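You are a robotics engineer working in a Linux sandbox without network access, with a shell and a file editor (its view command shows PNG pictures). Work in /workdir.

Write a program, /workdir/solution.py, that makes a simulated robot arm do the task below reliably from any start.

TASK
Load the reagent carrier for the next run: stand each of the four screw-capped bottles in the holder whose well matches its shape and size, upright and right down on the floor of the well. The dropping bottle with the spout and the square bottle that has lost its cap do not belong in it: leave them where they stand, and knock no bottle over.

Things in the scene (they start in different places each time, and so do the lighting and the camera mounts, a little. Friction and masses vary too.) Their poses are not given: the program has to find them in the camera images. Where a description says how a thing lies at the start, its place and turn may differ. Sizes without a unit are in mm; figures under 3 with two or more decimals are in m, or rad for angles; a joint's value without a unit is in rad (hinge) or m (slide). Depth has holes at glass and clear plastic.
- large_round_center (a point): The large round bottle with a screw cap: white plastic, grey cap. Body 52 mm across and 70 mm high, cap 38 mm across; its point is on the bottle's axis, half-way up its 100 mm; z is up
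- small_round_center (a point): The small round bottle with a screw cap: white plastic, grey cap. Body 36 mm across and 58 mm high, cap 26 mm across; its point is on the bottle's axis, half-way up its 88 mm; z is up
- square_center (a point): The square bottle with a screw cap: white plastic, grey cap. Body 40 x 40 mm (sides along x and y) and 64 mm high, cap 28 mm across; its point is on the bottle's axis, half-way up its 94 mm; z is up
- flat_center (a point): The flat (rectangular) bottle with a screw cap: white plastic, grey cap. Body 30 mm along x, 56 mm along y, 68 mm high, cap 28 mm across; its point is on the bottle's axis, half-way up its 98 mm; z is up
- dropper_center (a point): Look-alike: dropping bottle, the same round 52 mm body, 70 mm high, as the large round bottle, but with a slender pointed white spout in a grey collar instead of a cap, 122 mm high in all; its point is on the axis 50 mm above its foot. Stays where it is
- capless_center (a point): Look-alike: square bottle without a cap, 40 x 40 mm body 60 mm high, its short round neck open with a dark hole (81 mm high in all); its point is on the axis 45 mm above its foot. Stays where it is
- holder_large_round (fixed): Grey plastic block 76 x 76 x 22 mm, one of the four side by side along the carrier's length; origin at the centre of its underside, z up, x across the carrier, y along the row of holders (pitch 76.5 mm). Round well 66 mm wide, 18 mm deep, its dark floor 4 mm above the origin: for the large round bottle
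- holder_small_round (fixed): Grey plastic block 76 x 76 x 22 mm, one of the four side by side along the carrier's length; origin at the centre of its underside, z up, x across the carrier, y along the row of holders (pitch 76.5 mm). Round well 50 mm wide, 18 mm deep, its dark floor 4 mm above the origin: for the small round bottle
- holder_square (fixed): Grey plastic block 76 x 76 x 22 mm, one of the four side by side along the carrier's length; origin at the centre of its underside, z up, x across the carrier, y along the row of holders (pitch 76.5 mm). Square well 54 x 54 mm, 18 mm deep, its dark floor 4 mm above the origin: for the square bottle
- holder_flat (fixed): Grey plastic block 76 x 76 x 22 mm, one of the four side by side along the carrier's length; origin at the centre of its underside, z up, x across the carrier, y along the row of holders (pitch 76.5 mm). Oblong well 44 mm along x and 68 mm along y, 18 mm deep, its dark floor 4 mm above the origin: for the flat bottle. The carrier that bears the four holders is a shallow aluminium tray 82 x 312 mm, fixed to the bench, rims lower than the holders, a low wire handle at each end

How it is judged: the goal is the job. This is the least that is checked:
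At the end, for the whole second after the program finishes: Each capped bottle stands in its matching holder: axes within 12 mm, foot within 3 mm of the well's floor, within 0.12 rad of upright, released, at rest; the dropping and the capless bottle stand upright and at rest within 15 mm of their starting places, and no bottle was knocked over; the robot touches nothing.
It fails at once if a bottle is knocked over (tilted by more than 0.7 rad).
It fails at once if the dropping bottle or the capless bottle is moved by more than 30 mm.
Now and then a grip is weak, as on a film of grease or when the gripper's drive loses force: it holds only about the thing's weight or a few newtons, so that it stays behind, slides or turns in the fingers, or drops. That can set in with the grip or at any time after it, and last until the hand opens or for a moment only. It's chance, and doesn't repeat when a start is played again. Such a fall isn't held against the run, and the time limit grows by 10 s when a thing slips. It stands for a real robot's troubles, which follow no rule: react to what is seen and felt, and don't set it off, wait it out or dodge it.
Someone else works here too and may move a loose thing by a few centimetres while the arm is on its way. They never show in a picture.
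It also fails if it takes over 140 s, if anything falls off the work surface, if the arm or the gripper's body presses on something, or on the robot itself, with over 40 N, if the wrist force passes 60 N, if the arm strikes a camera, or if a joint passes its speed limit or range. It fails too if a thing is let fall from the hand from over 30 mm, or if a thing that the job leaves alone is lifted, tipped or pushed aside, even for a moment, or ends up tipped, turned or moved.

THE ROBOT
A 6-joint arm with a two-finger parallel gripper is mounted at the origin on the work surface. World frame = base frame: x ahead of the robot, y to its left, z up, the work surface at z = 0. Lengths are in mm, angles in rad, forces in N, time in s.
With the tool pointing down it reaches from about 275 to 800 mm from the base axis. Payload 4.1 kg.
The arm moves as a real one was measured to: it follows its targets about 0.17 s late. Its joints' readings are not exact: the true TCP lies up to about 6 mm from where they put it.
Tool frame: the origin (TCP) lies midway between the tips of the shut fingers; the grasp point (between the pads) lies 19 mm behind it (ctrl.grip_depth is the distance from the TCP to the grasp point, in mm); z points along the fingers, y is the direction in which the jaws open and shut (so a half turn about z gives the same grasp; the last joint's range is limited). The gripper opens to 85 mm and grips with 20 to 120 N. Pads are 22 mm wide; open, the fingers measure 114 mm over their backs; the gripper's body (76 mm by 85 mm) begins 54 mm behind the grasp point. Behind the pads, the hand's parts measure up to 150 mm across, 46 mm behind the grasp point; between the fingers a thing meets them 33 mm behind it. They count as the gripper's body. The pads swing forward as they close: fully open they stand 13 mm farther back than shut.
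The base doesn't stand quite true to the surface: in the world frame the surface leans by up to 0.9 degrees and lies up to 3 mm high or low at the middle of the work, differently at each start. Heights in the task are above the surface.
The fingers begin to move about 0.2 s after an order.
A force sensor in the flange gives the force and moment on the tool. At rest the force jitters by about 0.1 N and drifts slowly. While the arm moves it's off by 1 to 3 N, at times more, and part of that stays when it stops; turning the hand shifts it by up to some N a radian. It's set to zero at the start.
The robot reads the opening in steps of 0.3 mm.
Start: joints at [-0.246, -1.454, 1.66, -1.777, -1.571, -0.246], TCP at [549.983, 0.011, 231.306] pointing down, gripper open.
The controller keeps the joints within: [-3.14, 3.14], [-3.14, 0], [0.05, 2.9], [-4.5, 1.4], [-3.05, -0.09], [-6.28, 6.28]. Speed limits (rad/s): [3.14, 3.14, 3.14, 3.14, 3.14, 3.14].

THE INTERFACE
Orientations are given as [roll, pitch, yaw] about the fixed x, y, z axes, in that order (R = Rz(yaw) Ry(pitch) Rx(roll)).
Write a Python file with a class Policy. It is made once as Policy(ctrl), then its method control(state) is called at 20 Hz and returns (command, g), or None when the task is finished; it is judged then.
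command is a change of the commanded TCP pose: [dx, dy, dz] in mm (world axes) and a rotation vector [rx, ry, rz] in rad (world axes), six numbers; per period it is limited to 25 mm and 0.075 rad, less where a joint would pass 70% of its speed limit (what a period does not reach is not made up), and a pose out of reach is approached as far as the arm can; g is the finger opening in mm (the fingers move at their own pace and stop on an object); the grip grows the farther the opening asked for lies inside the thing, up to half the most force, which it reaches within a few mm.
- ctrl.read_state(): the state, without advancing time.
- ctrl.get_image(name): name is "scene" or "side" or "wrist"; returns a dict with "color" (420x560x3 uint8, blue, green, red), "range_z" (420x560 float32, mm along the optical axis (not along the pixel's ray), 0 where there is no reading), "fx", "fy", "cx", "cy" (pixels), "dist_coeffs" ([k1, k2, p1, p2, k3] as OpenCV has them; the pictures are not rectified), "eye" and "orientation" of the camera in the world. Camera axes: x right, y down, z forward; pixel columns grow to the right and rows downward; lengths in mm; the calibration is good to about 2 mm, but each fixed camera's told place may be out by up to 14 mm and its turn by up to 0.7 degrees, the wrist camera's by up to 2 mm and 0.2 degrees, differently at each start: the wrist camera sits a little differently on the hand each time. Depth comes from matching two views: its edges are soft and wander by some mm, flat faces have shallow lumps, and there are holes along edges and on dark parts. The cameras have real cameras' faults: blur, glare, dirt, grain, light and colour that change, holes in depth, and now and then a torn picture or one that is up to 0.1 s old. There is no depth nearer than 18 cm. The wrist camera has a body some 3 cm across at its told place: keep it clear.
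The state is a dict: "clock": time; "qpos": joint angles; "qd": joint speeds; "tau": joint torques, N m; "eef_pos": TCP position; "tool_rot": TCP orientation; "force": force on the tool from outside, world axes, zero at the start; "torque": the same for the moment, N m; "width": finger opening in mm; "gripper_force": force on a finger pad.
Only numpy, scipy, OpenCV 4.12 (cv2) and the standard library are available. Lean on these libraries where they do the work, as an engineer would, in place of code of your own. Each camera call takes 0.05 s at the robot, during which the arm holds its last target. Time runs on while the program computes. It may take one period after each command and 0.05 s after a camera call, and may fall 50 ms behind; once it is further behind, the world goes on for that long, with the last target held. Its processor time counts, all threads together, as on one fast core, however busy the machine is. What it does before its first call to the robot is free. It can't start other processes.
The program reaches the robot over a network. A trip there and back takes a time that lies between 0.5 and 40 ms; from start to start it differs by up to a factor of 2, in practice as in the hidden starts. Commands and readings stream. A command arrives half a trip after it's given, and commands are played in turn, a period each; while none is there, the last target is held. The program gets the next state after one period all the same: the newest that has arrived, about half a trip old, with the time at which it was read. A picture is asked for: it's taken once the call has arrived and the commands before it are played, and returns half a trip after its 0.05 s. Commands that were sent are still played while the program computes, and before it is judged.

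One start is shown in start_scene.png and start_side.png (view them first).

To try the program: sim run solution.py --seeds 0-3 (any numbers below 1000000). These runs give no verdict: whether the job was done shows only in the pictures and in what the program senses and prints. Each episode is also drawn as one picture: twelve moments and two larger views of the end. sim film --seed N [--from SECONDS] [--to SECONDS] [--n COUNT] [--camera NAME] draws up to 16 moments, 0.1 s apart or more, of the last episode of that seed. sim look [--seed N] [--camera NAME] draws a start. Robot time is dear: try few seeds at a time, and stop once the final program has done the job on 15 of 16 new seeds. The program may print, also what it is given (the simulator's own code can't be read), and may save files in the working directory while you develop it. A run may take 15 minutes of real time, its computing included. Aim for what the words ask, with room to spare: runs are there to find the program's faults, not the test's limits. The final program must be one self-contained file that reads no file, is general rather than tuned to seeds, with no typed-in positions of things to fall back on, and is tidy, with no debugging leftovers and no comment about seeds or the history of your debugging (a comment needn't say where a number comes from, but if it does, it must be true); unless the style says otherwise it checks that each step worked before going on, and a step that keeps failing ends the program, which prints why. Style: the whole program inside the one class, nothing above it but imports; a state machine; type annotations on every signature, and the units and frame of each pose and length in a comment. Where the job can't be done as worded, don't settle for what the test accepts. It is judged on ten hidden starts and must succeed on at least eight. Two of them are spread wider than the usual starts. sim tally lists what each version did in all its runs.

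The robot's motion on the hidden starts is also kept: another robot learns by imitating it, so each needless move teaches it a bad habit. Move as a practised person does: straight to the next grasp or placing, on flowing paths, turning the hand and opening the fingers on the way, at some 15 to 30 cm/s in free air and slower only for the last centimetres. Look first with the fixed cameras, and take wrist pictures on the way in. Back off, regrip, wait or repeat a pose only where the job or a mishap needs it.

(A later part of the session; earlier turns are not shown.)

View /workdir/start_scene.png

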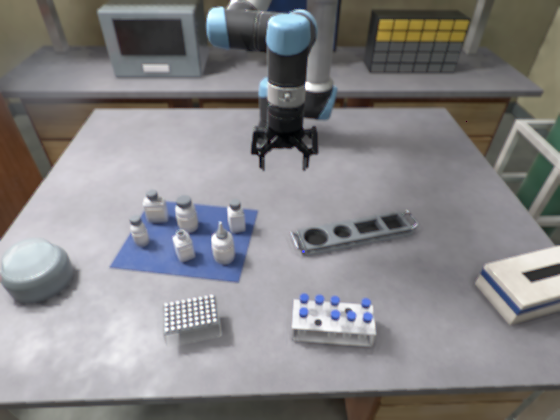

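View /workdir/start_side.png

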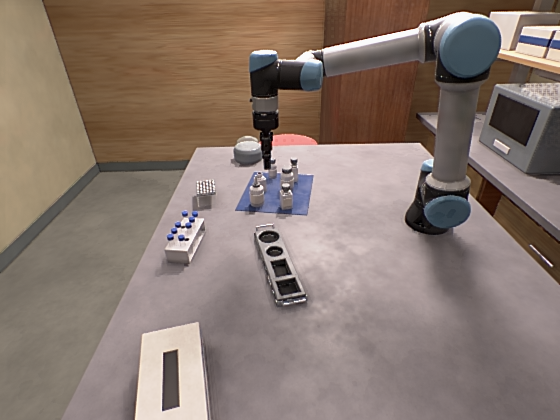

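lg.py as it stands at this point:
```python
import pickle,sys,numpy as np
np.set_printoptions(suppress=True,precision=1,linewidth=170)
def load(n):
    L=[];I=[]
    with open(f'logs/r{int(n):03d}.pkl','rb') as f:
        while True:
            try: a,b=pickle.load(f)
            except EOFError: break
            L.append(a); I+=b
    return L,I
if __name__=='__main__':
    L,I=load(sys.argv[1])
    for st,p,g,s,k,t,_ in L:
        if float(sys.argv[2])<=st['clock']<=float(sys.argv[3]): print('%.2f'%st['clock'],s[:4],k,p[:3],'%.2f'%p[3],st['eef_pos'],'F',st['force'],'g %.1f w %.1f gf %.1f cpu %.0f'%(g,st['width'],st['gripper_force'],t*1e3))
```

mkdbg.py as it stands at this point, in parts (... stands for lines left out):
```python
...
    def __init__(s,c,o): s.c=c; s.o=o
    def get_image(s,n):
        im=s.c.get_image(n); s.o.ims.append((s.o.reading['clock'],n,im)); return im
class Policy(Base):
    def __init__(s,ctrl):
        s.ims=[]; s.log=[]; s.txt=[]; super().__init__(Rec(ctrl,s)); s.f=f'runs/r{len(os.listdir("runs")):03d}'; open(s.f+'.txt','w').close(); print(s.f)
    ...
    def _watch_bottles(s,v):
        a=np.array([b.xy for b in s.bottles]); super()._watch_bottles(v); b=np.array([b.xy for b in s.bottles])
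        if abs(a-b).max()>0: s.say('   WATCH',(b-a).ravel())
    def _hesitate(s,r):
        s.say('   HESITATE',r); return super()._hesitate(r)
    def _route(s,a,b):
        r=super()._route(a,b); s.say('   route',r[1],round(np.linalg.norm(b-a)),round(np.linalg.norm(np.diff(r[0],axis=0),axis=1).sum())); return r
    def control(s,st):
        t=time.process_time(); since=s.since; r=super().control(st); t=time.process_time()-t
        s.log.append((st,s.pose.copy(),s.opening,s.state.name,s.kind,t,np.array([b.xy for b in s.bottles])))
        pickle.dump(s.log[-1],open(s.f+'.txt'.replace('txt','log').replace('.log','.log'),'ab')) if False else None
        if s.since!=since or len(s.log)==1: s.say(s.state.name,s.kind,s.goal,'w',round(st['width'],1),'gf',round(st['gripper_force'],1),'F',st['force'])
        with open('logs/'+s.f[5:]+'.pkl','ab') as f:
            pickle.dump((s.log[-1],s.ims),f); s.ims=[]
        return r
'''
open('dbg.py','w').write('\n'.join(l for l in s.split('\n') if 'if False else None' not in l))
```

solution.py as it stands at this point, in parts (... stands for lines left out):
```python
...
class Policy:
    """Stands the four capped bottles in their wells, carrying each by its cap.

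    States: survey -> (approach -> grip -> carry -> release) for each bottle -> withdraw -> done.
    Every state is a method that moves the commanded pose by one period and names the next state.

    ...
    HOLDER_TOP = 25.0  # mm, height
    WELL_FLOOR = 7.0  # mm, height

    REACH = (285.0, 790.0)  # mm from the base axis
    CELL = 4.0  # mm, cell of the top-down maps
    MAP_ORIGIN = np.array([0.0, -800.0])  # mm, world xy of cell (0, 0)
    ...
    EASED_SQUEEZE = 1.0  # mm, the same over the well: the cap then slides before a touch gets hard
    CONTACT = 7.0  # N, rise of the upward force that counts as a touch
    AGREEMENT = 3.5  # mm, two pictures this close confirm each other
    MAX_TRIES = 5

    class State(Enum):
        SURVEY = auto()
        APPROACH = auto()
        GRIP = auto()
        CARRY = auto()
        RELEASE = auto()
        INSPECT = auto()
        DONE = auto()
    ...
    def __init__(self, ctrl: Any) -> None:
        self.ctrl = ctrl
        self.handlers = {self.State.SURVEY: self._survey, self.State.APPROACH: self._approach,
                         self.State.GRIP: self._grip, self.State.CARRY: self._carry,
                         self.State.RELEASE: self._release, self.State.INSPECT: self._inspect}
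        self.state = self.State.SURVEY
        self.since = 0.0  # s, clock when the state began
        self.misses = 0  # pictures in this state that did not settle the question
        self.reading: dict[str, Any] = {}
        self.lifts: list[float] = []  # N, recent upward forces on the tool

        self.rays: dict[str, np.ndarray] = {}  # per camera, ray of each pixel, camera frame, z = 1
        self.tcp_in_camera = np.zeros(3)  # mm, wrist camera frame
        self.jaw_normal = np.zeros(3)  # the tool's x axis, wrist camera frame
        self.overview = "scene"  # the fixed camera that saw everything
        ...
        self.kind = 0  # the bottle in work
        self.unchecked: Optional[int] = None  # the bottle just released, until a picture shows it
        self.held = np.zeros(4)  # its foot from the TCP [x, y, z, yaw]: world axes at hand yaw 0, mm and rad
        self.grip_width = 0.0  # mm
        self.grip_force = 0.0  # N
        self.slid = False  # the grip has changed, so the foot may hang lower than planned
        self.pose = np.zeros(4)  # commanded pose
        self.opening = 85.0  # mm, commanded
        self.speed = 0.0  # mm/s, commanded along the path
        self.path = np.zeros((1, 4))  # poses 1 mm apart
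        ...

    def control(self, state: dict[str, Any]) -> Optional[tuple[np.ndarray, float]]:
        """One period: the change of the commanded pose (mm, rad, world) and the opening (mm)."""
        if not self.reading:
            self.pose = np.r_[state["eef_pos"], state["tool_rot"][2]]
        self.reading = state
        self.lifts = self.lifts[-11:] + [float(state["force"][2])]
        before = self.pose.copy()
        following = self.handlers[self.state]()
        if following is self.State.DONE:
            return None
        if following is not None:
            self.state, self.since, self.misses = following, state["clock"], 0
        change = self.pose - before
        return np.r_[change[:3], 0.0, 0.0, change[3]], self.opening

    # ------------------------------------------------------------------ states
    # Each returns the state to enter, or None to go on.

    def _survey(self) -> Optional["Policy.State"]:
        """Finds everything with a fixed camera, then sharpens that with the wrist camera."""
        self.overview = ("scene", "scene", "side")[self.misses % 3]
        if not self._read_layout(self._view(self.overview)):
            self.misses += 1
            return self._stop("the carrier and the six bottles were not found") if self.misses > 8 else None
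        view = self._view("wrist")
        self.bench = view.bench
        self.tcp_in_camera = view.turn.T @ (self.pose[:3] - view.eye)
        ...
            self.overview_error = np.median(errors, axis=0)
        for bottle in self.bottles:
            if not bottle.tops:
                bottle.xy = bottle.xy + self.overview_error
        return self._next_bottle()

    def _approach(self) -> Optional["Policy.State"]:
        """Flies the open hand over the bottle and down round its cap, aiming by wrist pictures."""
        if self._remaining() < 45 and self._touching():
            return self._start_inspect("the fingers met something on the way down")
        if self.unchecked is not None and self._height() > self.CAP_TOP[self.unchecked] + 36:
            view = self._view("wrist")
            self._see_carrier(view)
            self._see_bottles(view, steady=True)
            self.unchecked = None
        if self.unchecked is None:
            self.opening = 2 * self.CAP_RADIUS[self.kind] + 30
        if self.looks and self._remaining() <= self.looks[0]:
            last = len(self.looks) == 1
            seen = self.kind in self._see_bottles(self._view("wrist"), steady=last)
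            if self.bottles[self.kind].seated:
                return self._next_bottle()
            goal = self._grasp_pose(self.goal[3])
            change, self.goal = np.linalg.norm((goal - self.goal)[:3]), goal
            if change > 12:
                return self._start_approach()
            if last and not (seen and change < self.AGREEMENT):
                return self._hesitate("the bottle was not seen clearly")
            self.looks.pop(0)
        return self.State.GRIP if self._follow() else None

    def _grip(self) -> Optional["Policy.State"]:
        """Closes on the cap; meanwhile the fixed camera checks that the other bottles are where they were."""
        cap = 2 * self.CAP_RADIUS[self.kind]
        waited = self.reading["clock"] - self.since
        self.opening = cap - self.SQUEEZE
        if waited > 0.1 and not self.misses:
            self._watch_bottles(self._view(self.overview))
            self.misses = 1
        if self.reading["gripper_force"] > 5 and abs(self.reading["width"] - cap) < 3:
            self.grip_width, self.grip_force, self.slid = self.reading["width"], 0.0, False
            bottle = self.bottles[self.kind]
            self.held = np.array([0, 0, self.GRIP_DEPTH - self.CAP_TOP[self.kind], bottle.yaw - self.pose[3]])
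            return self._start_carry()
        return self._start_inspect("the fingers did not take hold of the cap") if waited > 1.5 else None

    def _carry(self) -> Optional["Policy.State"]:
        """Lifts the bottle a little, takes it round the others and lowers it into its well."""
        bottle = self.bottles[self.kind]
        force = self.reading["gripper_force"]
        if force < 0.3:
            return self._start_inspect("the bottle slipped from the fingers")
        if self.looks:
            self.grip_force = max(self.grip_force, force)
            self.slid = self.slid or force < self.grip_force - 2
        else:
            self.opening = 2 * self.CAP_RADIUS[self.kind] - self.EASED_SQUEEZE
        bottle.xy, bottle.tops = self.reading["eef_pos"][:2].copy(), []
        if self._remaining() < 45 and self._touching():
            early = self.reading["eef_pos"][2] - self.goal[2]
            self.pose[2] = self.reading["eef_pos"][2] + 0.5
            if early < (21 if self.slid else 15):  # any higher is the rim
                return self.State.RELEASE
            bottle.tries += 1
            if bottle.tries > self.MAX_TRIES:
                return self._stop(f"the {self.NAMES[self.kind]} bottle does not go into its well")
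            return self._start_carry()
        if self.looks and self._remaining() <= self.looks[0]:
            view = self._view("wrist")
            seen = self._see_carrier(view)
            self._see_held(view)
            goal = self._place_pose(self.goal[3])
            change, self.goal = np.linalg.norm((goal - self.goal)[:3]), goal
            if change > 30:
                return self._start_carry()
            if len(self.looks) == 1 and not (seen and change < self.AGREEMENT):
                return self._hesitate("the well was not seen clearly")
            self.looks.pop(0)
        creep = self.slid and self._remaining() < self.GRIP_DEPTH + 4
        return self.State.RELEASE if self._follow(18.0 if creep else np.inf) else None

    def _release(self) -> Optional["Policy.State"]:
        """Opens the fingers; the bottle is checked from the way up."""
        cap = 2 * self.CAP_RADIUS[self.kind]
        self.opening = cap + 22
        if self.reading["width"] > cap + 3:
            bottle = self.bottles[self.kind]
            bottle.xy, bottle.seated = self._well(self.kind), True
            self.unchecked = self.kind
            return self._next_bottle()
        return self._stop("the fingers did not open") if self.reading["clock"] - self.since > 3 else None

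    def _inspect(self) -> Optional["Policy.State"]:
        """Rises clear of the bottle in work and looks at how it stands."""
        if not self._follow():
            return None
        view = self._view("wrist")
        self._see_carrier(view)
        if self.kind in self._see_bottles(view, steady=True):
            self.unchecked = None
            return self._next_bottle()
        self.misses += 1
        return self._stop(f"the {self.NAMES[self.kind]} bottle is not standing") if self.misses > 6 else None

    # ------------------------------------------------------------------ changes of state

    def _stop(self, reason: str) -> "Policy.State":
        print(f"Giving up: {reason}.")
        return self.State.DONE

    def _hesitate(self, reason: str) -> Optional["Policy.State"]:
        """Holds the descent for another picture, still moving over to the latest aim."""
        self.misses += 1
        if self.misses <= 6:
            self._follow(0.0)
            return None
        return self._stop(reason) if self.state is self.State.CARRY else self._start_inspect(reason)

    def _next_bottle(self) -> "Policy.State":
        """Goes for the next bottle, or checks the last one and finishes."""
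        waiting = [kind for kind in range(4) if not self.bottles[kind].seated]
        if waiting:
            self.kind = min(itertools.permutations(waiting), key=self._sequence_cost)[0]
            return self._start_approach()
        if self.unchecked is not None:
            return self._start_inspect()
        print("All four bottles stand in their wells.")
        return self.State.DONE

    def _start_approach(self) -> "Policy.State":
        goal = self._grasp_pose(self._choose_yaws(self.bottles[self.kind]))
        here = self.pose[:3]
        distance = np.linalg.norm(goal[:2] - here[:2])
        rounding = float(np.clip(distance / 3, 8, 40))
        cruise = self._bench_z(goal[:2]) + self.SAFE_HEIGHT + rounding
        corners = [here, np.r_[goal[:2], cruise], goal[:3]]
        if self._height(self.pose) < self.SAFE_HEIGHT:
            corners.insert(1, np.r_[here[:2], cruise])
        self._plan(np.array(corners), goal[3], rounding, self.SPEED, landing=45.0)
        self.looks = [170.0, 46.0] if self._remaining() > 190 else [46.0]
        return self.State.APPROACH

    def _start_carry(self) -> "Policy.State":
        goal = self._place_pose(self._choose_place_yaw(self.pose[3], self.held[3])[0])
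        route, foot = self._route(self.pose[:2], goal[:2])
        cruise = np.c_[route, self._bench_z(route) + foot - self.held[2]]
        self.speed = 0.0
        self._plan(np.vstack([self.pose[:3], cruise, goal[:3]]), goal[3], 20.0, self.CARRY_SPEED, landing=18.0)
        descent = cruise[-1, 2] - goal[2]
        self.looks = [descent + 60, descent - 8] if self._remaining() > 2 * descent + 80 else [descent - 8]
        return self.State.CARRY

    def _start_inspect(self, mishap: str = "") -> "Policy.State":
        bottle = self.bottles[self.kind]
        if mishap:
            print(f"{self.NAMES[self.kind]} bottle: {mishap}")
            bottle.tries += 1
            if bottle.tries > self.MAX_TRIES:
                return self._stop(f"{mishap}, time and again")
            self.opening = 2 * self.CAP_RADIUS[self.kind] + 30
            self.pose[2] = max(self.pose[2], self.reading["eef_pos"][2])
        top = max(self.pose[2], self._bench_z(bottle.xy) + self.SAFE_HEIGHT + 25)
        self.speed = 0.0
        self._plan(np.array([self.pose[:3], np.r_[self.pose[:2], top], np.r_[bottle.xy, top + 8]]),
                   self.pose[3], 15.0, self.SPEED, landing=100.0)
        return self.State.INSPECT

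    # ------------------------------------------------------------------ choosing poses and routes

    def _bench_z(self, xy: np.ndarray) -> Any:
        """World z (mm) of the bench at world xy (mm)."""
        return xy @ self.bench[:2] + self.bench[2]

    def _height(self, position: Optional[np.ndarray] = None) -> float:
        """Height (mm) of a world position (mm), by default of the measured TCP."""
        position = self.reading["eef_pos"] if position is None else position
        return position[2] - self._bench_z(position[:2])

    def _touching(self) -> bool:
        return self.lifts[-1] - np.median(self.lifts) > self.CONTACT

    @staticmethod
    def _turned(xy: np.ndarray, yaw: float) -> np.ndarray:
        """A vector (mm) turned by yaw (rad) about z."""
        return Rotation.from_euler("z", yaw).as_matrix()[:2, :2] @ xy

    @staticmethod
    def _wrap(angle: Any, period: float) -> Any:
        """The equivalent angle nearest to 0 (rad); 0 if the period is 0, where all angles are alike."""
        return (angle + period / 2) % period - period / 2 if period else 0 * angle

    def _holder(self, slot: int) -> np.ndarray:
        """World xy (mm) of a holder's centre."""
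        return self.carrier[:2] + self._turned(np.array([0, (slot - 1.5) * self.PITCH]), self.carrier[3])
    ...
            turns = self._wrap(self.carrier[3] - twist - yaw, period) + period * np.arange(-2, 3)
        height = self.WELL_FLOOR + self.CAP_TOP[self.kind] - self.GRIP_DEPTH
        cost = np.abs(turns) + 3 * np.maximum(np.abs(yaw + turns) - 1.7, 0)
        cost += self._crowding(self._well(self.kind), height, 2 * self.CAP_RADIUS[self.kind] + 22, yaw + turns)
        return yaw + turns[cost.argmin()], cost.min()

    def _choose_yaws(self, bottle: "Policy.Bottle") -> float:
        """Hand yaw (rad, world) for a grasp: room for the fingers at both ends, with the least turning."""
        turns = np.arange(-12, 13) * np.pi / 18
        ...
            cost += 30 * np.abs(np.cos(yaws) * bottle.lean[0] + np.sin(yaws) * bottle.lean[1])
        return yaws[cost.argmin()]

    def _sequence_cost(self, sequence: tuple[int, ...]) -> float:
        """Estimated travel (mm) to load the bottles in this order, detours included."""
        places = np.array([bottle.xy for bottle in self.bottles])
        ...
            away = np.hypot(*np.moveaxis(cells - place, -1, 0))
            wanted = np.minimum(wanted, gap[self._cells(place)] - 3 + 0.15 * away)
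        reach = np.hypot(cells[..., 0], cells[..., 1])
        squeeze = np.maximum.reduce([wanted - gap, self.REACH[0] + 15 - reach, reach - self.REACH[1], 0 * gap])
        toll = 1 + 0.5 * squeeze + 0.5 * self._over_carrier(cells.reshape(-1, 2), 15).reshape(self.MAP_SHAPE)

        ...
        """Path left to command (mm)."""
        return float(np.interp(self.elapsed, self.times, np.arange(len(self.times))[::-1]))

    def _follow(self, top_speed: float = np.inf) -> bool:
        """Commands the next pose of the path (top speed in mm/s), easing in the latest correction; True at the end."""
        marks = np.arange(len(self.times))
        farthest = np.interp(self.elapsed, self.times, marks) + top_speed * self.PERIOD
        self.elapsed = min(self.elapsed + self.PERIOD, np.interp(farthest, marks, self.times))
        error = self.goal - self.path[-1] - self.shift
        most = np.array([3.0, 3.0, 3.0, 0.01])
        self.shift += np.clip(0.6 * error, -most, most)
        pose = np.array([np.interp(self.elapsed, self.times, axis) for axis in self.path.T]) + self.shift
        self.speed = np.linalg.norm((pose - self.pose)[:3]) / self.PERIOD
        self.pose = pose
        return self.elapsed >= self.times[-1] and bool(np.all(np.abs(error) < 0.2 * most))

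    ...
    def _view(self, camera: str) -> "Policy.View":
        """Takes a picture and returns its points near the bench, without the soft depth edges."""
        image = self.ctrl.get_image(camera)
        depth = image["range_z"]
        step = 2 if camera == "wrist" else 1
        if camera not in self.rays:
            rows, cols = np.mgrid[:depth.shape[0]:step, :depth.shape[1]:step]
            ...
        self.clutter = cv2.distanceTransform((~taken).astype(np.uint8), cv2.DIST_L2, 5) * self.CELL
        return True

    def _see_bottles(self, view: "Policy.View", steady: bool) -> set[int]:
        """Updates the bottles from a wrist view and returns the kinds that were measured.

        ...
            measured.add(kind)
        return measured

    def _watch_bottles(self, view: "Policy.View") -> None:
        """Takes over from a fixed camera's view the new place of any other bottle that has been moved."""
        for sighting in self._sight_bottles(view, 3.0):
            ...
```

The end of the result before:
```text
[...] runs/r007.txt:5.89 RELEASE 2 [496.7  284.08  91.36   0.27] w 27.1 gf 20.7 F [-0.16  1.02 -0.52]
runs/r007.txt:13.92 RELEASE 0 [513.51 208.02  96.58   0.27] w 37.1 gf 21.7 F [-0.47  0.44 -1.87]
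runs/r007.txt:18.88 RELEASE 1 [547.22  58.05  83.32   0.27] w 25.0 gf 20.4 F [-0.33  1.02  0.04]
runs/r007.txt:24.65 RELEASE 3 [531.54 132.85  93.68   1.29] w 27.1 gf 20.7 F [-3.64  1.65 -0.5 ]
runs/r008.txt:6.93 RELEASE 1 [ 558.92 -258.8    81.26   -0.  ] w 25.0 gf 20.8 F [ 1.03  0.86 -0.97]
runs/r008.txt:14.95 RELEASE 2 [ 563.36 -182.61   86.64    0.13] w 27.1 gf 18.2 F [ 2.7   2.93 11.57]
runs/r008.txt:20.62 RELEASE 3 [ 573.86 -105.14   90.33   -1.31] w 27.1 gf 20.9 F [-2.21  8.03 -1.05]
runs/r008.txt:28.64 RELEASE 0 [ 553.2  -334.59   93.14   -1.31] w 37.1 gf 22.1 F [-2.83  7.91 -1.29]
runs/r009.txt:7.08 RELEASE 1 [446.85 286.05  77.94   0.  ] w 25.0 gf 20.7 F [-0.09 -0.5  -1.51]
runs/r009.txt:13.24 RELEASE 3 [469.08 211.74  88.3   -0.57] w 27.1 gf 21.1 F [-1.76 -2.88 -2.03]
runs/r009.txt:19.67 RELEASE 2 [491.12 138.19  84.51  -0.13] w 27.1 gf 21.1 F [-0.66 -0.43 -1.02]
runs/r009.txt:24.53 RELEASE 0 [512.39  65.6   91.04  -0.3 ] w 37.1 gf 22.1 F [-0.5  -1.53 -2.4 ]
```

```bash
cd /workdir; cat > an.py <<'E'
from lg import *
import re
for n in range(int(sys.argv[1]),int(sys.argv[2])+1):
    L,I=load(n); out=[]
    for i in range(2,len(L)):
        st,p,g,s,k,t,xy=L[i]; a=L[i-1][0]
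        if L[i-2][3]=='CARRY' and L[i-1][3]=='CARRY' and abs(st['gripper_force']-a['gripper_force'])>1.5 and L[i-7][2]==L[i-1][2]: out.append('gf %.2f k%d %.1f->%.1f w%.1f z%.0f'%(st['clock'],k,a['gripper_force'],st['gripper_force'],st['width'],st['eef_pos'][2]))
        if len(xy) and len(L[i-1][6]):
            d=np.linalg.norm(xy-L[i-1][6],axis=1)
            for j in np.where(d>7)[0]:
                if not(j==L[i-1][4] and L[i-1][3] in('CARRY','RELEASE')): out.append('jump %.2f %s k%d(target %d) %.0f'%(st['clock'],s,j,k,d[j]))
    T=open(f'runs/r{n:03d}.txt').read()
    off=[round(float(np.hypot(*map(float,m.replace(',',' ').split()))),1) for m in re.findall(r"welloff', array\(\[(.*?)\]",T)]
    print(n,'off',off,'hes',T.count('HESI'),'watch',T.count('WATCH'),'high',T.count('route 147'),'maxcpu %.0f'%(1e3*max(l[5] for l in L[1:])))
    for o in out[:14]: print('    ',o)
E
python3 an.py 2 9
```

```text
2 off [1.6, 1.1, 0.7, 1.5] hes 0 watch 0 high 0 maxcpu 50
3 off [1.7, 2.3, 3.0, 1.1] hes 0 watch 0 high 0 maxcpu 44
4 off [2.3, 2.2, 0.9, 2.2] hes 0 watch 0 high 0 maxcpu 47
5 off [2.4, 1.9, 1.3, 1.7] hes 0 watch 0 high 0 maxcpu 44
     gf 7.85 k1 32.5->8.7 w25.6 z116
     gf 7.90 k1 8.7->4.7 w25.6 z117
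     gf 7.95 k1 4.7->26.5 w24.6 z118
6 off [1.0, 0.8, 1.7, 1.2] hes 0 watch 0 high 0 maxcpu 46
7 off [1.8, 2.8, 2.7, 2.0] hes 0 watch 0 high 0 maxcpu 49
8 off [1.0, 0.7, 0.7, 1.6] hes 0 watch 0 high 0 maxcpu 42
     gf 11.44 k2 32.9->14.2 w27.5 z119
     gf 11.49 k2 14.2->11.2 w27.5 z122
     gf 11.54 k2 11.2->26.9 w26.5 z124
     gf 11.59 k2 26.9->28.6 w26.5 z125
9 off [1.0, 0.9, 0.8, 1.5] hes 0 watch 0 high 0 maxcpu 49
```

```bash
cd /workdir; sim run dbg.py --seeds 10-21 | grep -v -E "drawn|printed:" | sed 's/(forces.*limit)//'; python3 an.py 10 21
```

```text
seed 10: ran (29.13 s, 0.21 s of it while the program computed)
  peaks : {'wrist_N': 2.99, 'joint_speed': 0.26}
    runs/r013
    All four bottles stand in their wells.
seed 11: ran (29.0 s, 0.15 s of it while the program computed)
  peaks : {'wrist_N': 3.94, 'joint_speed': 0.2}
    runs/r010
    All four bottles stand in their wells.
seed 12: ran (25.72 s, 0.16 s of it while the program computed)
  peaks : {'wrist_N': 3.7, 'joint_speed': 0.39}
    runs/r011
    All four bottles stand in their wells.
seed 13: ran (27.24 s, 0.15 s of it while the program computed)
  peaks : {'wrist_N': 3.44, 'joint_speed': 0.34}
    runs/r012
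    All four bottles stand in their wells.
seed 14: ran (27.89 s, 0.15 s of it while the program computed)
  peaks : {'wrist_N': 3.9, 'joint_speed': 0.38}
    runs/r014
    All four bottles stand in their wells.
seed 15: ran (30.12 s, 0.16 s of it while the program computed)
  peaks : {'wrist_N': 2.57, 'joint_speed': 0.24}
    runs/r015
    All four bottles stand in their wells.
seed 16: ran (28.41 s, 0.16 s of it while the program computed)
  peaks : {'wrist_N': 14.65, 'joint_speed': 0.22}
    runs/r016
    All four bottles stand in their wells.
seed 17: ran (28.39 s, 0.17 s of it while the program computed)
  peaks : {'wrist_N': 2.55, 'joint_speed': 0.27}
    runs/r017
    All four bottles stand in their wells.
seed 18: ran (27.72 s, 0.15 s of it while the program computed)
  peaks : {'wrist_N': 3.54, 'joint_speed': 0.2}
    runs/r018
    All four bottles stand in their wells.
seed 19: ran (30.91 s, 0.15 s of it while the program computed)
  peaks : {'wrist_N': 18.07, 'joint_speed': 0.23}
    runs/r019
    All four bottles stand in their wells.
seed 20: ran (29.32 s, 0.17 s of it while the program computed)
  peaks : {'wrist_N': 3.65, 'joint_speed': 0.43}
    runs/r020
    All four bottles stand in their wells.
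seed 21: ran (29.36 s, 0.17 s of it while the program computed)
  peaks : {'wrist_N': 4.05, 'joint_speed': 0.24}
    runs/r021
    All four bottles stand in their wells.
12 run
10 off [1.3, 2.9, 142.7, 1.6, 2.3] hes 0 watch 0 high 0 maxcpu 46
11 off [2.0, 3.2, 0.9, 1.8] hes 0 watch 0 high 0 maxcpu 48
12 off [0.2, 0.7, 0.8, 69.9, 1.4] hes 0 watch 0 high 0 maxcpu 49
13 off [0.6, 2.2, 2.0, 0.6] hes 0 watch 0 high 0 maxcpu 46
14 off [1.7, 2.4, 1.1, 2.2] hes 0 watch 0 high 0 maxcpu 43
15 off [1.0, 2.2, 0.7, 2.2] hes 0 watch 0 high 0 maxcpu 39
16 off [1.7, 1.8, 1.2, 1.6] hes 0 watch 0 high 0 maxcpu 42
     gf 23.00 k0 32.8->21.2 w37.1 z137
     gf 23.05 k0 21.2->16.6 w37.1 z137
     gf 23.10 k0 16.6->28.8 w36.5 z137
17 off [1.7, 1.9, 0.9, 2.0] hes 0 watch 0 high 0 maxcpu 44
18 off [2.7, 2.9, 3.0, 2.8] hes 0 watch 0 high 0 maxcpu 46
19 off [2.6, 2.9, 2.2, 1.6] hes 0 watch 0 high 0 maxcpu 53
     gf 25.51 k2 32.6->8.0 w27.5 z124
     gf 25.56 k2 8.0->4.7 w27.8 z124
     gf 25.61 k2 4.7->18.8 w26.5 z124
20 off [2.7, 1.2, 1.9, 3.1] hes 0 watch 0 high 0 maxcpu 47
21 off [1.2, 1.4, 0.2, 1.7] hes 0 watch 0 high 1 maxcpu 48
```

```bash
cd /workdir; grep -B2 -A1 -E "welloff', array\(\[.*[0-9]{2}\.[0-9]" runs/r010.txt runs/r012.txt; grep -E "route|CARRY" runs/r021.txt; cat runs/r0{0[2-9],1*,2*}.txt | grep " fit " | sed 's/.*\] \([0-9.]*\) tops.*/\1/' | sort -n | uniq -c | tail -14;  cat > pl.py <<'E'
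from lg import *
import cv2
rows=[]
for n in sys.argv[1:]:
    L,I=load(n); P=np.array([l[0]['eef_pos'] for l in L]); t=np.array([l[0]['clock'] for l in L]); v=np.linalg.norm(np.diff(P,axis=0),axis=1)/np.maximum(np.diff(t),1e-3)
    im=np.full((340,1900,3),255,'u1'); sc=1400/max(t[-1],30)
    for h in (0,100,200,300): cv2.line(im,(0,320-h),(1400,320-h),(200,200,200))
    for y,c in ((np.r_[0,v],(0,0,220)),(P[:,2],(200,0,0)),(np.array([l[0]['width'] for l in L]),(0,150,0))): cv2.polylines(im,[np.c_[t*sc,320-y].astype('i4')],False,c)
    cv2.polylines(im,[np.c_[1650+P[:,1]/2,(P[:,0]-200)/2].astype('i4')],False,(0,0,0))
    for xy in L[0][6]: cv2.circle(im,(int(1650+xy[1]/2),int((xy[0]-200)/2)),12,(0,0,255))
    rows.append(im)
cv2.imwrite('o.png',np.vstack(rows))
E
python3 pl.py 19 21 10
```

View /workdir/o.png

```text
runs/r010.txt-20.98 APPROACH 1 [496.34 187.38  71.74  -1.42] w 33.1 gf 0.0 F [-2.76  2.1   0.85]
runs/r010.txt-21.52    carrier True [ 480.99 -209.52   -0.02   -0.26] [3 0 2 1] [array([11.67, 11.22, 10.76, 10.3 ])]
runs/r010.txt:21.52    fit 2 405 [ 448.81 -308.92  102.39    1.35   -0.      0.02] 0.17 tops [] ('welloff', array([ -42.16, -136.33]))
runs/r010.txt-21.52    fit 2 665 [ 491.22 -170.96  100.39    1.3     0.01   -0.  ] 0.1 tops [] ('welloff', array([0.25, 1.63]))
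--
runs/r012.txt-25.33 INSPECT 3 [539.73 344.21 174.5   -0.97] w 33.1 gf 0.0 F [2.73 3.03 1.19]
runs/r012.txt-25.88    carrier True [500.27 236.39   0.16  -0.35] [0 1 2 3] [array([13.42, 13.6 , 13.77, 13.95])]
runs/r012.txt:25.88    fit 0 789 [453.48 198.07 101.89  -0.18  -0.67   0.59] 0.56 tops [112.91] ('welloff', array([-7.4 , 69.46]))
runs/r012.txt-25.88    fit 3 831 [538.64 343.2  105.24   2.79  -0.01  -0.02] 0.11 tops [] ('welloff', array([-1.03, -0.97]))
2.09    route 47.0 433 445
2.09 CARRY 0 [ 446.44 -336.04   97.76   -0.  ] w 36.8 gf 33.9 F [ 0.48 -0.28  4.33]
9.91    route 147.0 610 610
9.91 CARRY 2 [ 466.3  -262.43   90.07    0.63] w 26.8 gf 32.4 F [0.08 0.75 1.32]
18.68    route 47.0 407 407
18.68 CARRY 1 [ 486.83 -188.16   83.21    0.65] w 24.6 gf 32.2 F [0.06 0.65 2.39]
24.95    route 47.0 220 220
24.95 CARRY 3 [ 507.3  -114.17   92.46    0.92] w 26.8 gf 32.3 F [-0.69  0.96  2.41]
     49 0.09
     51 0.1
     52 0.11
     36 0.12
     23 0.13
      7 0.14
      3 0.15
      1 0.17
      1 0.25
      1 0.33
      1 0.43
      1 0.52
      1 0.54
      1 0.56
```

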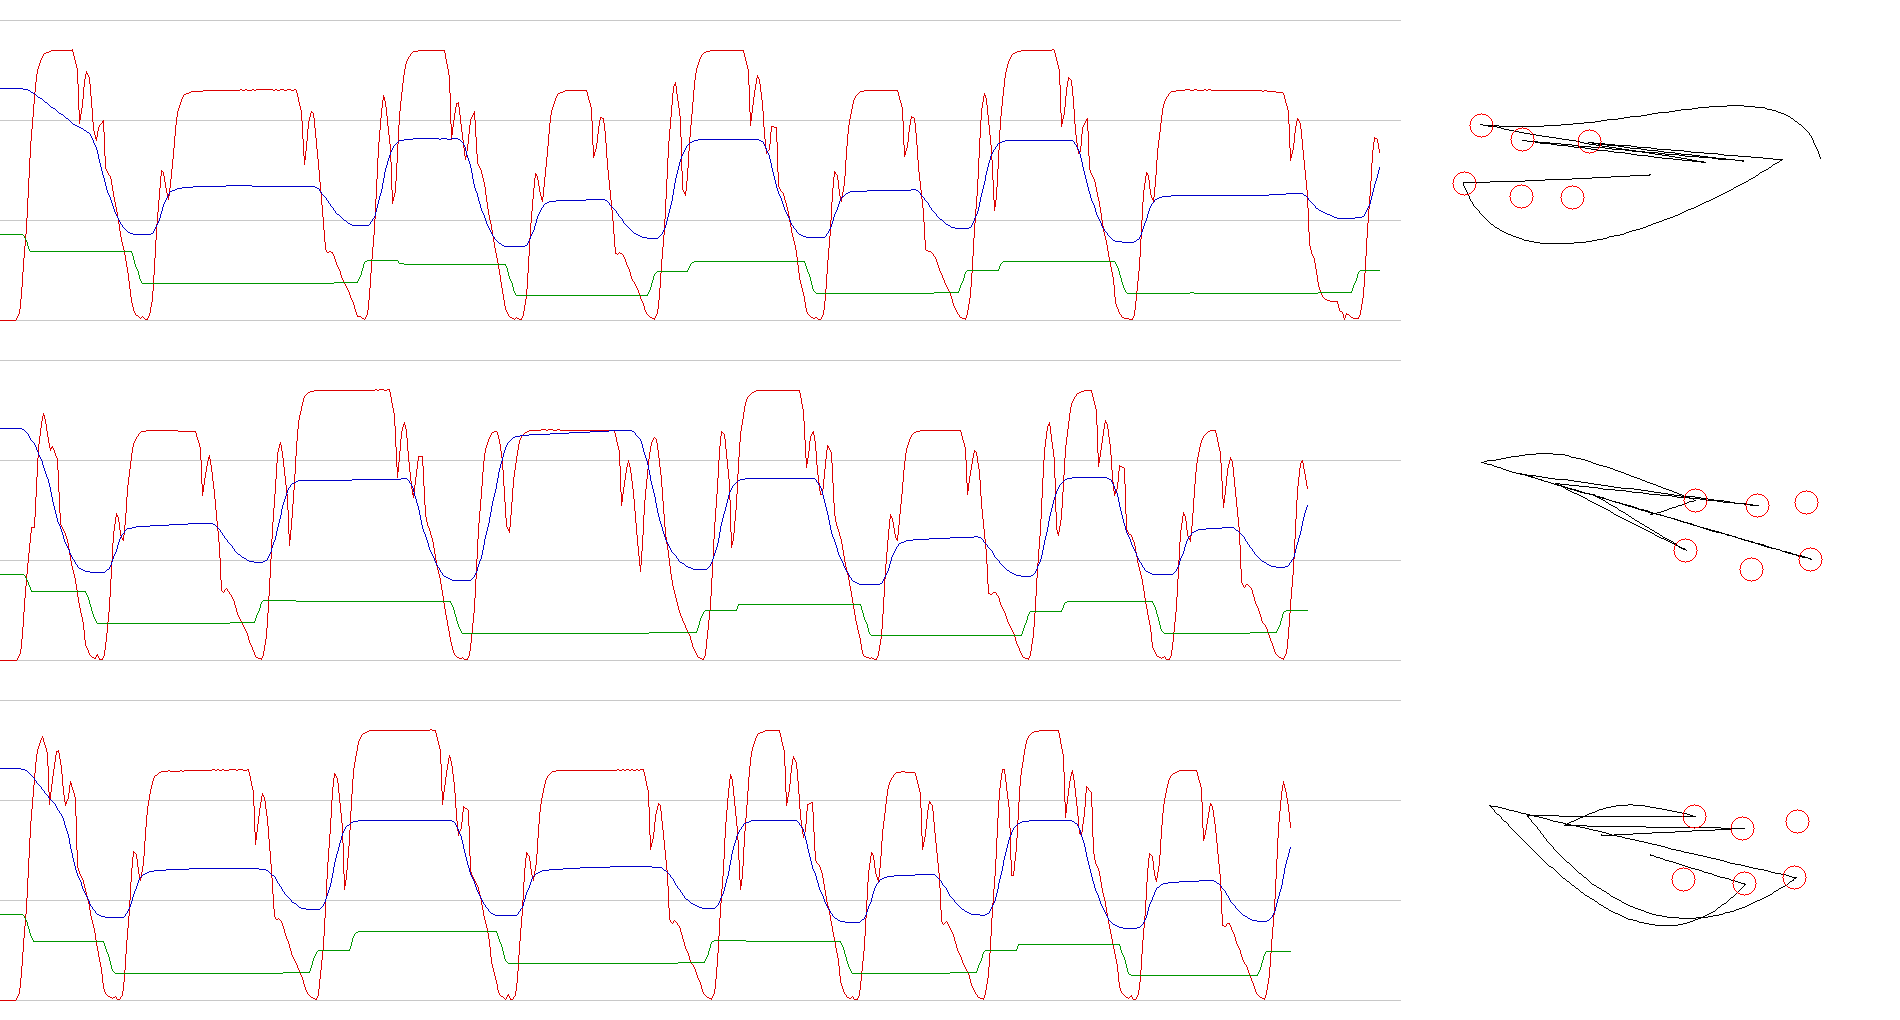

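```bash
cd /workdir; cat > p3.py <<'EOF'
s=open('solution.py').read()
def R(a,b):
    global s
    assert s.count(a)==1,a
    s=s.replace(a,b)
def B(a,b,new):
    global s
    i=s.index(a); j=s.index(b,i); s=s[:i]+new+s[j:]
B("    States: survey","    Lengths are in",'''    SURVEY, then APPROACH, GRIP, CARRY and RELEASE for each bottle, then INSPECT and DONE.
    A weak grip leads to REGRIP, a lost bottle to INSPECT and another approach.
    Every state is a method that moves the commanded pose by one period and names the next state.

''')
R("        CARRY = auto()\n","        REGRIP = auto()\n        CARRY = auto()\n")
B("                         self.State.GRIP: self._grip","        self.state = self.State.SURVEY",'''                         self.State.GRIP: self._grip, self.State.REGRIP: self._regrip,
                         self.State.CARRY: self._carry, self.State.RELEASE: self._release,
                         self.State.INSPECT: self._inspect}
''')
R("REACH = (285.0, 790.0)","REACH = (275.0, 800.0)")
R("self.REACH[0] + 15 - reach, reach - self.REACH[1], 0 * gap","self.REACH[0] + 25 - reach, reach - self.REACH[1] + 10, 0 * gap")
R("    MAX_TRIES = 5\n","    MAX_TRIES = 6  # mishaps with one bottle\n    MAX_MISSES = 8  # pictures in a row that do not settle a question\n")
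R("    CONTACT =","    OPEN_ROOM = 30.0  # mm, opening beyond the cap for a grasp\n    RELEASE_ROOM = 22.0  # mm, the same between the bottles in the carrier\n    CONTACT =")
R('''        self.lifts: list[float] = []  # N, recent upward forces on the tool
''','''        self.lifts: list[float] = []  # N, recent upward forces on the tool
        self.pinches: list[float] = []  # N, recent forces on a pad
        self.pictured = False  # a picture has held the arm up in this period
''')
R('''        self.opening = 85.0''','''        self.sent = np.zeros(4)  # the pose that the commands so far add up to
        self.opening = 85.0''')
B("        if not self.reading:","    # ------------------------------------------------------------------ states",'''        if not self.reading:
            self.pose = np.r_[state["eef_pos"], state["tool_rot"][2]]
            self.sent = self.pose.copy()
        self.reading, self.pictured = state, False
        self.lifts = self.lifts[-11:] + [float(state["force"][2])]
        self.pinches = self.pinches[-2:] + [float(state["gripper_force"])]
        following = self.handlers[self.state]()
        if following is self.State.DONE:
            return None
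        if following is not None:
            self.state, self.since, self.misses = following, state["clock"], 0
        change = self.pose - self.sent
        change /= max(1.0, np.linalg.norm(change[:3]) / 24, abs(change[3]) / 0.072)  # the limits per period
        self.sent += change
        return np.r_[change[:3], 0.0, 0.0, change[3]], self.opening

''')
R('''            return self._stop("the carrier and the six bottles were not found") if self.misses > 8 else None
''','''            lost = self.misses > self.MAX_MISSES
            return self._stop("the carrier and the six bottles were not found") if lost else None
''')
R('''                bottle.xy = bottle.xy + self.overview_error
''','''                bottle.xy = bottle.xy + self.overview_error
        if not self.floors:
            self.carrier[:2] += self.overview_error
''')
B("    def _approach(","    # ------------------------------------------------------------------ choosing poses",'''    def _approach(self) -> Optional["Policy.State"]:
        """Flies the open hand over the bottle and down round its cap, aiming by wrist pictures."""
        if not self.looks and self._touching():
            return self._start_recovery("the fingers met something on the way down")
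        if self.unchecked is not None and self._height() > self.CAP_TOP[self.unchecked] + 36:
            view = self._view("wrist")
            self._see_carrier(view)
            self._see_bottles(view, steady=True)
            self.unchecked = None
        if self.unchecked is None:
            self.opening = self._cap() + self.OPEN_ROOM
        if self._look_due():
            last = len(self.looks) == 1
            seen = self.kind in self._see_bottles(self._view("wrist"), steady=last)
            if self.bottles[self.kind].seated:
                return self._next_bottle()
            goal = self._grasp_pose(self.goal[3])
            change, self.goal = np.linalg.norm((goal - self.goal)[:3]), goal
            costs = self._grasp_costs(np.array([goal[3], self._choose_grasp_yaw()]))
            if change > 12 or costs[0] > costs[1] + 3:
                return self._mishap("things are not where they were") or self._start_approach()
            if last and not (seen and change < self.AGREEMENT):
                return None if self._hesitate() else self._start_recovery("it was not seen clearly")
            self.looks.pop(0)
        if not self._follow():
            return None
        self.watched = False
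        return self.State.GRIP

    def _grip(self) -> Optional["Policy.State"]:
        """Closes on the cap; meanwhile the fixed camera checks that the other bottles are where they were."""
        waited = self.reading["clock"] - self.since
        self.opening = self._cap() - self.SQUEEZE
        if waited > 1.5 * self.PERIOD and not self.watched:
            self._watch_bottles(self._view(self.overview))
            self.watched = True
        width = self.reading["width"]
        if self.pinches[-1] > 10 and abs(width - self._cap()) < 3:
            self.grip_width, self.grip_force, self.slid = width, 0.0, False
            twist = self.bottles[self.kind].yaw - self.pose[3]
            self.held = np.array([0, 0, self.GRIP_DEPTH - self.CAP_TOP[self.kind], twist])
            return self._start_carry()
        if waited < 1.0:
            return None
        if max(self.pinches) > 0.3 and abs(width - self._cap()) < 3:
            return self._mishap("the grip is too weak to lift it") or self.State.REGRIP
        return self._start_recovery("the fingers did not take hold of the cap")

    def _regrip(self) -> Optional["Policy.State"]:
        """Lets go of a standing bottle for a fresh grip."""
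        return self._after_opening(lambda: self.State.GRIP)

    def _carry(self) -> Optional["Policy.State"]:
        """Lifts the bottle a little, takes it round the others and lowers it into its well."""
        bottle, force, lowering = self.bottles[self.kind], self.pinches[-1], not self.looks
        if force < 0.3 and (lowering or max(self.pinches) < 0.3 or self.reading["width"] < self.grip_width - 0.5):
            return self._start_recovery("it slipped from the fingers")
        bottle.xy, bottle.tops = self.reading["eef_pos"][:2].copy(), []
        if lowering:
            self.opening = self._cap() - self.EASED_SQUEEZE
        elif self.opening == self._cap() - self.SQUEEZE:
            self.grip_force = max(self.grip_force, force)
            self.slid = self.slid or force < self.grip_force - 2
        if lowering and self._touching():
            early = self.reading["eef_pos"][2] - self.goal[2]
            self.pose[2] = self.reading["eef_pos"][2] + 0.5
            if early < (21 if self.slid else 15):  # any higher is the rim
                return self.State.RELEASE
            return self._mishap("it met the rim of its well") or self._start_carry()
        if self._look_due():
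            view = self._view("wrist")
            seen = self._see_carrier(view)
            self._see_held(view)
            goal = self._place_pose(self.goal[3])
            change, self.goal = np.linalg.norm((goal - self.goal)[:3]), goal
            if change > 30:
                return self._mishap("its well is not where it seemed") or self._start_carry()
            if len(self.looks) == 1 and not (seen and change < self.AGREEMENT):
                if self._hesitate():
                    return None
                if len(self.floors) < 2:
                    return self._stop("the carrier was not seen clearly")
            self.looks.pop(0)
        creep = self.slid and self._remaining() < self.GRIP_DEPTH + 4
        return self.State.RELEASE if self._follow(18.0 if creep else np.inf) else None

    def _release(self) -> Optional["Policy.State"]:
        """Opens the fingers; the bottle is checked from the way up."""
        bottle = self.bottles[self.kind]
        bottle.xy, bottle.seated, self.unchecked = self._well(self.kind), True, self.kind
        if self._touching():
            self.pose[2] = max(self.pose[2], self.reading["eef_pos"][2])
        return self._after_opening(self._next_bottle)

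    def _inspect(self) -> Optional["Policy.State"]:
        """Rises clear of the bottle in work and looks at how it stands."""
        if not self._follow():
            return None
        view = self._view("wrist")
        self._see_carrier(view)
        if self.kind in self._see_bottles(view, steady=True):
            self.unchecked = None
            return self._next_bottle()
        self.misses += 1
        if self.misses < 3:
            return None
        if self._find_lost_bottle(self._view(("scene", "side")[self.misses % 2])):
            return self._mishap("it is out of the hand's sight") or self._start_approach()
        lost = self.misses > self.MAX_MISSES
        return self._stop(f"the {self.NAMES[self.kind]} bottle is not standing anywhere") if lost else None

    # ------------------------------------------------------------------ changes of state

    def _stop(self, reason: str) -> "Policy.State":
        print(f"Giving up: {reason}.")
        return self.State.DONE

    def _mishap(self, what: str) -> Optional["Policy.State"]:
        """Counts a setback with the bottle in work; DONE if there were too many, else None."""
        print(f"The {self.NAMES[self.kind]} bottle: {what}.")
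        self.bottles[self.kind].tries += 1
        if self.bottles[self.kind].tries > self.MAX_TRIES:
            return self._stop(f"too many mishaps with the {self.NAMES[self.kind]} bottle")
        return None

    def _hesitate(self) -> bool:
        """Holds the descent for another picture, still moving over to the latest aim; False once that is no use."""
        self._follow(0.0)
        self.misses += 1
        return self.misses <= self.MAX_MISSES

    def _after_opening(self, following: Callable[[], "Policy.State"]) -> Optional["Policy.State"]:
        """Opens the fingers, and goes on once they are off the cap."""
        self.opening = self._cap() + self.RELEASE_ROOM
        if self.reading["width"] > self._cap() + 3:
            return following()
        return self._stop("the fingers did not open") if self.reading["clock"] - self.since > 3 else None

    def _next_bottle(self) -> "Policy.State":
        """Goes for the next bottle, or checks the last one and finishes."""
        waiting = [kind for kind in range(4) if not self.bottles[kind].seated]
        if waiting:
            self.kind = min(itertools.permutations(waiting), key=self._sequence_cost)[0]
            return self._start_approach()
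        if self.unchecked is not None:
            return self._start_inspect()
        print("All four bottles stand in their wells.")
        return self.State.DONE

    def _start_approach(self) -> "Policy.State":
        goal = self._grasp_pose(self._choose_grasp_yaw())
        here = self.pose[:3]
        rounding = float(np.clip(np.linalg.norm(goal[:2] - here[:2]) / 3, 8, 40))
        cruise = max(self._bench_z(goal[:2]) + self.SAFE_HEIGHT + rounding, goal[2] + 55)
        corners = [here, np.r_[goal[:2], cruise], goal[:3]]
        if self._height(self.pose) < self.SAFE_HEIGHT:
            corners.insert(1, np.r_[here[:2], cruise])
        self._plan(np.array(corners), goal[3], rounding, self.SPEED, landing=45.0)
        self.looks = [170.0, 50.0] if self._remaining() > 190 else [50.0]
        return self.State.APPROACH

    def _start_carry(self) -> "Policy.State":
        goal = self._place_pose(self._choose_place_yaw(self.pose[3], self.held[3])[0])
        route, foot = self._route(self.pose[:2], goal[:2])
        cruise = np.c_[route, self._bench_z(route) + foot - self.held[2]]
        self.speed = 0.0
        self._plan(np.vstack([self.pose[:3], cruise, goal[:3]]), goal[3], 20.0, self.CARRY_SPEED, landing=18.0)
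        descent = cruise[-1, 2] - goal[2]
        self.looks = [descent + 60, descent - 6] if self._remaining() > 2 * descent + 80 else [descent - 6]
        return self.State.CARRY

    def _start_recovery(self, what: str) -> "Policy.State":
        """Stops going down, opens the fingers and goes up for a fresh look."""
        self.opening = self._cap() + self.RELEASE_ROOM
        self.pose[2] = max(self.pose[2], self.reading["eef_pos"][2])
        return self._mishap(what) or self._start_inspect()

    def _start_inspect(self) -> "Policy.State":
        xy = self.bottles[self.kind].xy
        top = max(self.pose[2], self._bench_z(xy) + self.SAFE_HEIGHT + 35)
        self.speed, self.looks = 0.0, []
        self._plan(np.array([self.pose[:3], np.r_[self.pose[:2], top], np.r_[xy, top + 8]]),
                   self.pose[3], 25.0, self.SPEED, landing=60.0)
        return self.State.INSPECT

''')
R('''        self.grip_width = 0.0  # mm
''','''        self.watched = False  # the fixed camera has had its look during this grasp
        self.grip_width = 0.0  # mm
''')
R('''    def _touching(self) -> bool:
''','''    def _cap(self) -> float:
        """Diameter (mm) of the cap of the bottle in work."""
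        return 2 * self.CAP_RADIUS[self.kind]

    def _touching(self) -> bool:
''')
R("2 * self.CAP_RADIUS[self.kind] + 22, yaw + turns","self._cap() + self.RELEASE_ROOM, yaw + turns")
B("    def _choose_yaws(","    def _sequence_cost",'''    def _grasp_costs(self, yaws: np.ndarray) -> np.ndarray:
        """Cost of grasping at each hand yaw (rad, world): turning, and lack of room for the fingers at both ends."""
        bottle = self.bottles[self.kind]
        cost = 0.9 * np.abs(yaws - self.pose[3]) + 3 * np.maximum(np.abs(yaws) - 1.7, 0)
        cost += self._crowding(bottle.xy, self.CAP_TOP[self.kind] - self.GRIP_DEPTH, self._cap() + self.OPEN_ROOM, yaws)
        cost += [self._choose_place_yaw(yaw, bottle.yaw - yaw)[1] for yaw in yaws]
        if np.linalg.norm(bottle.lean) > 0.1:  # jaws that close along the lean set the bottle upright
            cost += 30 * np.abs(np.cos(yaws) * bottle.lean[0] + np.sin(yaws) * bottle.lean[1])
        return cost

    def _choose_grasp_yaw(self) -> float:
        """The best hand yaw (rad, world) for grasping the bottle in work."""
        yaws = self.pose[3] + np.arange(-12, 13) * np.pi / 18
        return yaws[self._grasp_costs(yaws).argmin()]

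''')
B("    def _follow(","        error = self.goal",'''    def _look_due(self) -> bool:
        return bool(self.looks) and self._remaining() <= self.looks[0]

    def _follow(self, top_speed: float = np.inf) -> bool:
        """Commands the next pose of the path (top speed in mm/s), easing in the latest correction; True at the end.

        A picture holds the arm for a period; the steps before and after it each make up half of that.
        """
        marks = np.arange(len(self.times))
        farthest = np.interp(self.elapsed, self.times, marks) + top_speed * self.PERIOD
        latest = np.interp(farthest, marks, self.times)
        self.elapsed = min(self.elapsed + self.PERIOD * (1.5 if self.pictured else 1.0), latest)
        if self._look_due():
            self.elapsed = min(self.elapsed + self.PERIOD / 2, latest)
''')
R("        self.speed = np.linalg.norm((pose - self.pose)[:3]) / self.PERIOD\n","        self.speed = min(np.linalg.norm((pose - self.pose)[:3]) / self.PERIOD, self.SPEED)\n")
R('''        depth = image["range_z"]
''','''        depth, self.pictured = image["range_z"], True
''')
B("    def _see_bottles(","    def _watch_bottles",'''    def _identify(self, sighting: "Policy.Sighting") -> Optional[int]:
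        """The kind of bottle in a wrist sighting, by its shape and by what is expected there."""
        kind, runner_up = sighting.misfit.argsort()[:2]
        distances = [np.linalg.norm(bottle.xy - sighting.poses[kind, :2]) for bottle in self.bottles]
        known = int(np.argmin(distances))
        clear = sighting.misfit[kind] < 0.3 and sighting.misfit[runner_up] > sighting.misfit[kind] + 0.12
        if not clear or self.bottles[kind].seated or (distances[known] < 35 and self.bottles[known].seated):
            return known if distances[known] < 60 else None
        if kind != known and distances[known] < 35:
            if sighting.misfit[known] < 0.42:
                return known
            self.bottles[kind], self.bottles[known] = self.bottles[known], self.bottles[kind]
            self.bottles[kind].tops, self.bottles[known].tops = [], []
        return int(kind)

    def _see_bottles(self, view: "Policy.View", steady: bool) -> set[int]:
        """Updates the bottles from a wrist view and returns the kinds that were measured.

        A picture may be a little old, so from a hand that is not steady only the bottle in work and
        those not yet seen from close by are taken.
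        """
        measured = set()
        for sighting in sorted(self._sight_bottles(view, 2.0), key=lambda heap: heap.misfit.min()):
            kind = self._identify(sighting)
            if kind is None or kind in measured:
                continue
            bottle = self.bottles[kind]
            wanted = kind in (self.kind, self.unchecked)
            if not wanted and (bottle.seated or (bottle.tops and not steady)):
                continue
            guess = np.r_[sighting.poses[kind] + [0, 0, self.CAP_TOP[kind], 0], 0, 0]
            unit = np.array([4, 4, 4, 0.2, 0.02, 0.02])
            fit, misfit = self._fit_bottle(kind, sighting.points, guess, unit)
            if misfit > 0.25 and wanted:  # it may stand on top of a holder, or lean on the rim of a well
                guess[2] = np.percentile(sighting.points[:, 2], 92)
                guess[:2] = np.median(sighting.points[sighting.points[:, 2] > guess[2] - 5, :2], axis=0)
                fit, misfit = self._fit_bottle(kind, sighting.points, guess, unit * [1, 1, 1, 1, 3, 3])
            foot = fit[2] - self.CAP_TOP[kind]
            if misfit > 0.25 or not -6 < foot < 33 or np.sum(sighting.points[:, 2] > fit[2] - 5) < 15:
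                continue
            bottle.xy, bottle.yaw, bottle.lean = fit[:2], fit[3], fit[4:]
            bottle.tops.append(fit[2] + view.bench @ [*fit[:2], 1])
            if kind < 4 and steady:
                bottle.seated = bool(np.linalg.norm(bottle.xy - self._well(kind)) < 11
                                     and foot < self.carrier[2] + self.WELL_FLOOR + 3
                                     and np.linalg.norm(bottle.lean) < 0.1)
            measured.add(kind)
        return measured

    def _find_lost_bottle(self, view: "Policy.View") -> bool:
        """Looks in a fixed camera's view for the bottle in work, standing apart from the known ones."""
        others = np.array([bottle.xy for kind, bottle in enumerate(self.bottles) if kind != self.kind])
        for sighting in sorted(self._sight_bottles(view, 3.0), key=lambda heap: heap.misfit[self.kind]):
            xy = sighting.poses[self.kind, :2] + self.overview_error
            if sighting.misfit[self.kind] < 0.33 and np.linalg.norm(others - xy, axis=1).min() > 35:
                self.bottles[self.kind] = self.Bottle(xy, sighting.poses[self.kind, 3],
                                                      tries=self.bottles[self.kind].tries)
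                self.unchecked = None
                return True
        return False

''')
open('solution.py','w').write(s)
EOF
python3 p3.py; sed -i "s/def _hesitate(s,r):/def _hesitate(s):/; s/s.say('   HESITATE',r); return super()._hesitate(r)/s.say('   HESITATE'); return super()._hesitate()/" mkdbg.py
cat >> mkdbg.py <<'EOF'
inj=s.replace('class Policy(Base):','class Dbg(Base):')+'''
class Policy(Dbg):
    """fault injection: one kind of fault per bottle"""
    def __init__(s,c):
        super().__init__(c); s.n=0; s.done=set(); s.t0=None; s.mode=int(s.f[-3:])%2; s.rng=np.random.default_rng(int(s.f[-3:]))
    def nth(s): return sum(b.seated for b in s.bottles)
    def _see_bottles(s,v,steady):
        r=super()._see_bottles(v,steady)
        if s.mode==0 and s.nth()==1 and s.state.name=='APPROACH' and not steady and 'mv' not in s.done:
            a=s.rng.uniform(0,6.28); s.done.add('mv'); s.bottles[s.kind].xy=s.bottles[s.kind].xy+35*np.array([np.cos(a),np.sin(a)]); s.say('INJ believed place off')
        return r
    def _place_pose(s,y):
        p=super()._place_pose(y)
        if s.mode==1 and s.nth()==2 and s.bottles[s.kind].tries==0: p[:2]+=s._turned(np.array([12.,0]),s.carrier[3])
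        return p
    def control(s,st):
        s.LOW_CARRY=29.5 if s.mode==0 and 'drop' not in s.done else 47.
        r=super().control(st)
        if r is None: return r
        c,g=r; n=s.nth(); name=s.state.name; age=st['clock']-s.since
        if s.mode==0 and n==0 and name=='CARRY' and 'drop' not in s.done and age>.5:
            g=s._cap()+2; s.t0=1
        if s.t0 and name!='CARRY': s.done.add('drop')
        if s.mode==0 and n==2 and name in('GRIP',) and s.bottles[s.kind].tries==0: g=s._cap()+.45
        if s.mode==1 and n==0 and name in('GRIP','CARRY') and s.bottles[s.kind].tries==0 and (name=='CARRY' or age>.3): g=s._cap()+1.5
        if s.mode==1 and n==1 and name=='CARRY' and s.bottles[s.kind].tries==0 and not s.looks: g=s._cap()+1.5
        return c,g
'''
open('inj.py','w').write('\n'.join(l for l in inj.split('\n') if 'if False else None' not in l))
EOF
python3 mkdbg.py; sim run inj.py --seeds 22-25 | grep -v -E "printed:" | sed 's/(forces.*limit)//'; python3 an.py 22 25
```

```text
seed 22: ran (33.01 s, 0.17 s of it while the program computed)
  peaks : {'wrist_N': 2.91, 'joint_speed': 0.21}
    runs/r023
    The square bottle: it slipped from the fingers.
    The large round bottle: it slipped from the fingers.
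    The small round bottle: it slipped from the fingers.
    All four bottles stand in their wells.
seed 23: ran (33.52 s, 0.18 s of it while the program computed)
  peaks : {'wrist_N': 2.94, 'joint_speed': 0.3}
    runs/r024
    The flat bottle: it slipped from the fingers.
    The flat bottle: things are not where they were.
    The flat bottle: things are not where they were.
    The square bottle: things are not where they were.
    The square bottle: things are not where they were.
    The large round bottle: the fingers did not take hold of the cap.
    All four bottles stand in their wells.
seed 24: ran (31.02 s, 0.17 s of it while the program computed)
  peaks : {'wrist_N': 48.82, 'joint_speed': 0.26}
    runs/r025
    The large round bottle: it slipped from the fingers.
    The small round bottle: it slipped from the fingers.
    The flat bottle: it met the rim of its well.
    All four bottles stand in their wells.
seed 25: ran (6.4 s, 0.17 s of it while the program computed)
  peaks : {'wrist_N': 1.86, 'joint_speed': 0.22}
    runs/r022
    The small round bottle: it slipped from the fingers.
    Giving up: the small round bottle is not standing anywhere.
seed 22 drawn, picture: /workdir/pics/film_43_22.png
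seed 23 drawn, picture: /workdir/pics/film_43_23.png
seed 24 drawn, picture: /workdir/pics/film_43_24.png
seed 25 drawn, picture: /workdir/pics/film_43_25.png
4 run
22 off [] hes 0 watch 0 high 0 maxcpu 102
     gf 2.89 k1 32.1->0.0 w27.8 z103
23 off [1.2, 1.7, 2.0] hes 0 watch 0 high 0 maxcpu 51
     gf 5.60 k2 32.4->23.4 w27.1 z104
     gf 21.02 k1 32.2->18.1 w25.3 z78
     gf 21.07 k1 18.1->6.0 w25.6 z82
     gf 21.12 k1 6.0->3.2 w25.6 z89
     gf 21.18 k1 3.2->0.0 w24.3 z96
24 off [2.1, 2.8, 3.0, 2.2] hes 0 watch 0 high 0 maxcpu 49
     gf 3.30 k3 32.0->0.0 w30.0 z117
     jump 4.71 APPROACH k2(target 3) 186
     jump 4.71 APPROACH k3(target 3) 187
     jump 5.46 APPROACH k2(target 3) 186
     jump 5.46 APPROACH k3(target 3) 185
     jump 12.34 APPROACH k2(target 2) 35
     jump 13.04 APPROACH k2(target 2) 35
25 off [2.2, 2.3, 1.9] hes 0 watch 0 high 0 maxcpu 58
     gf 21.18 k3 27.0->24.9 w27.1 z108
     gf 21.23 k3 24.9->22.3 w27.1 z109
```

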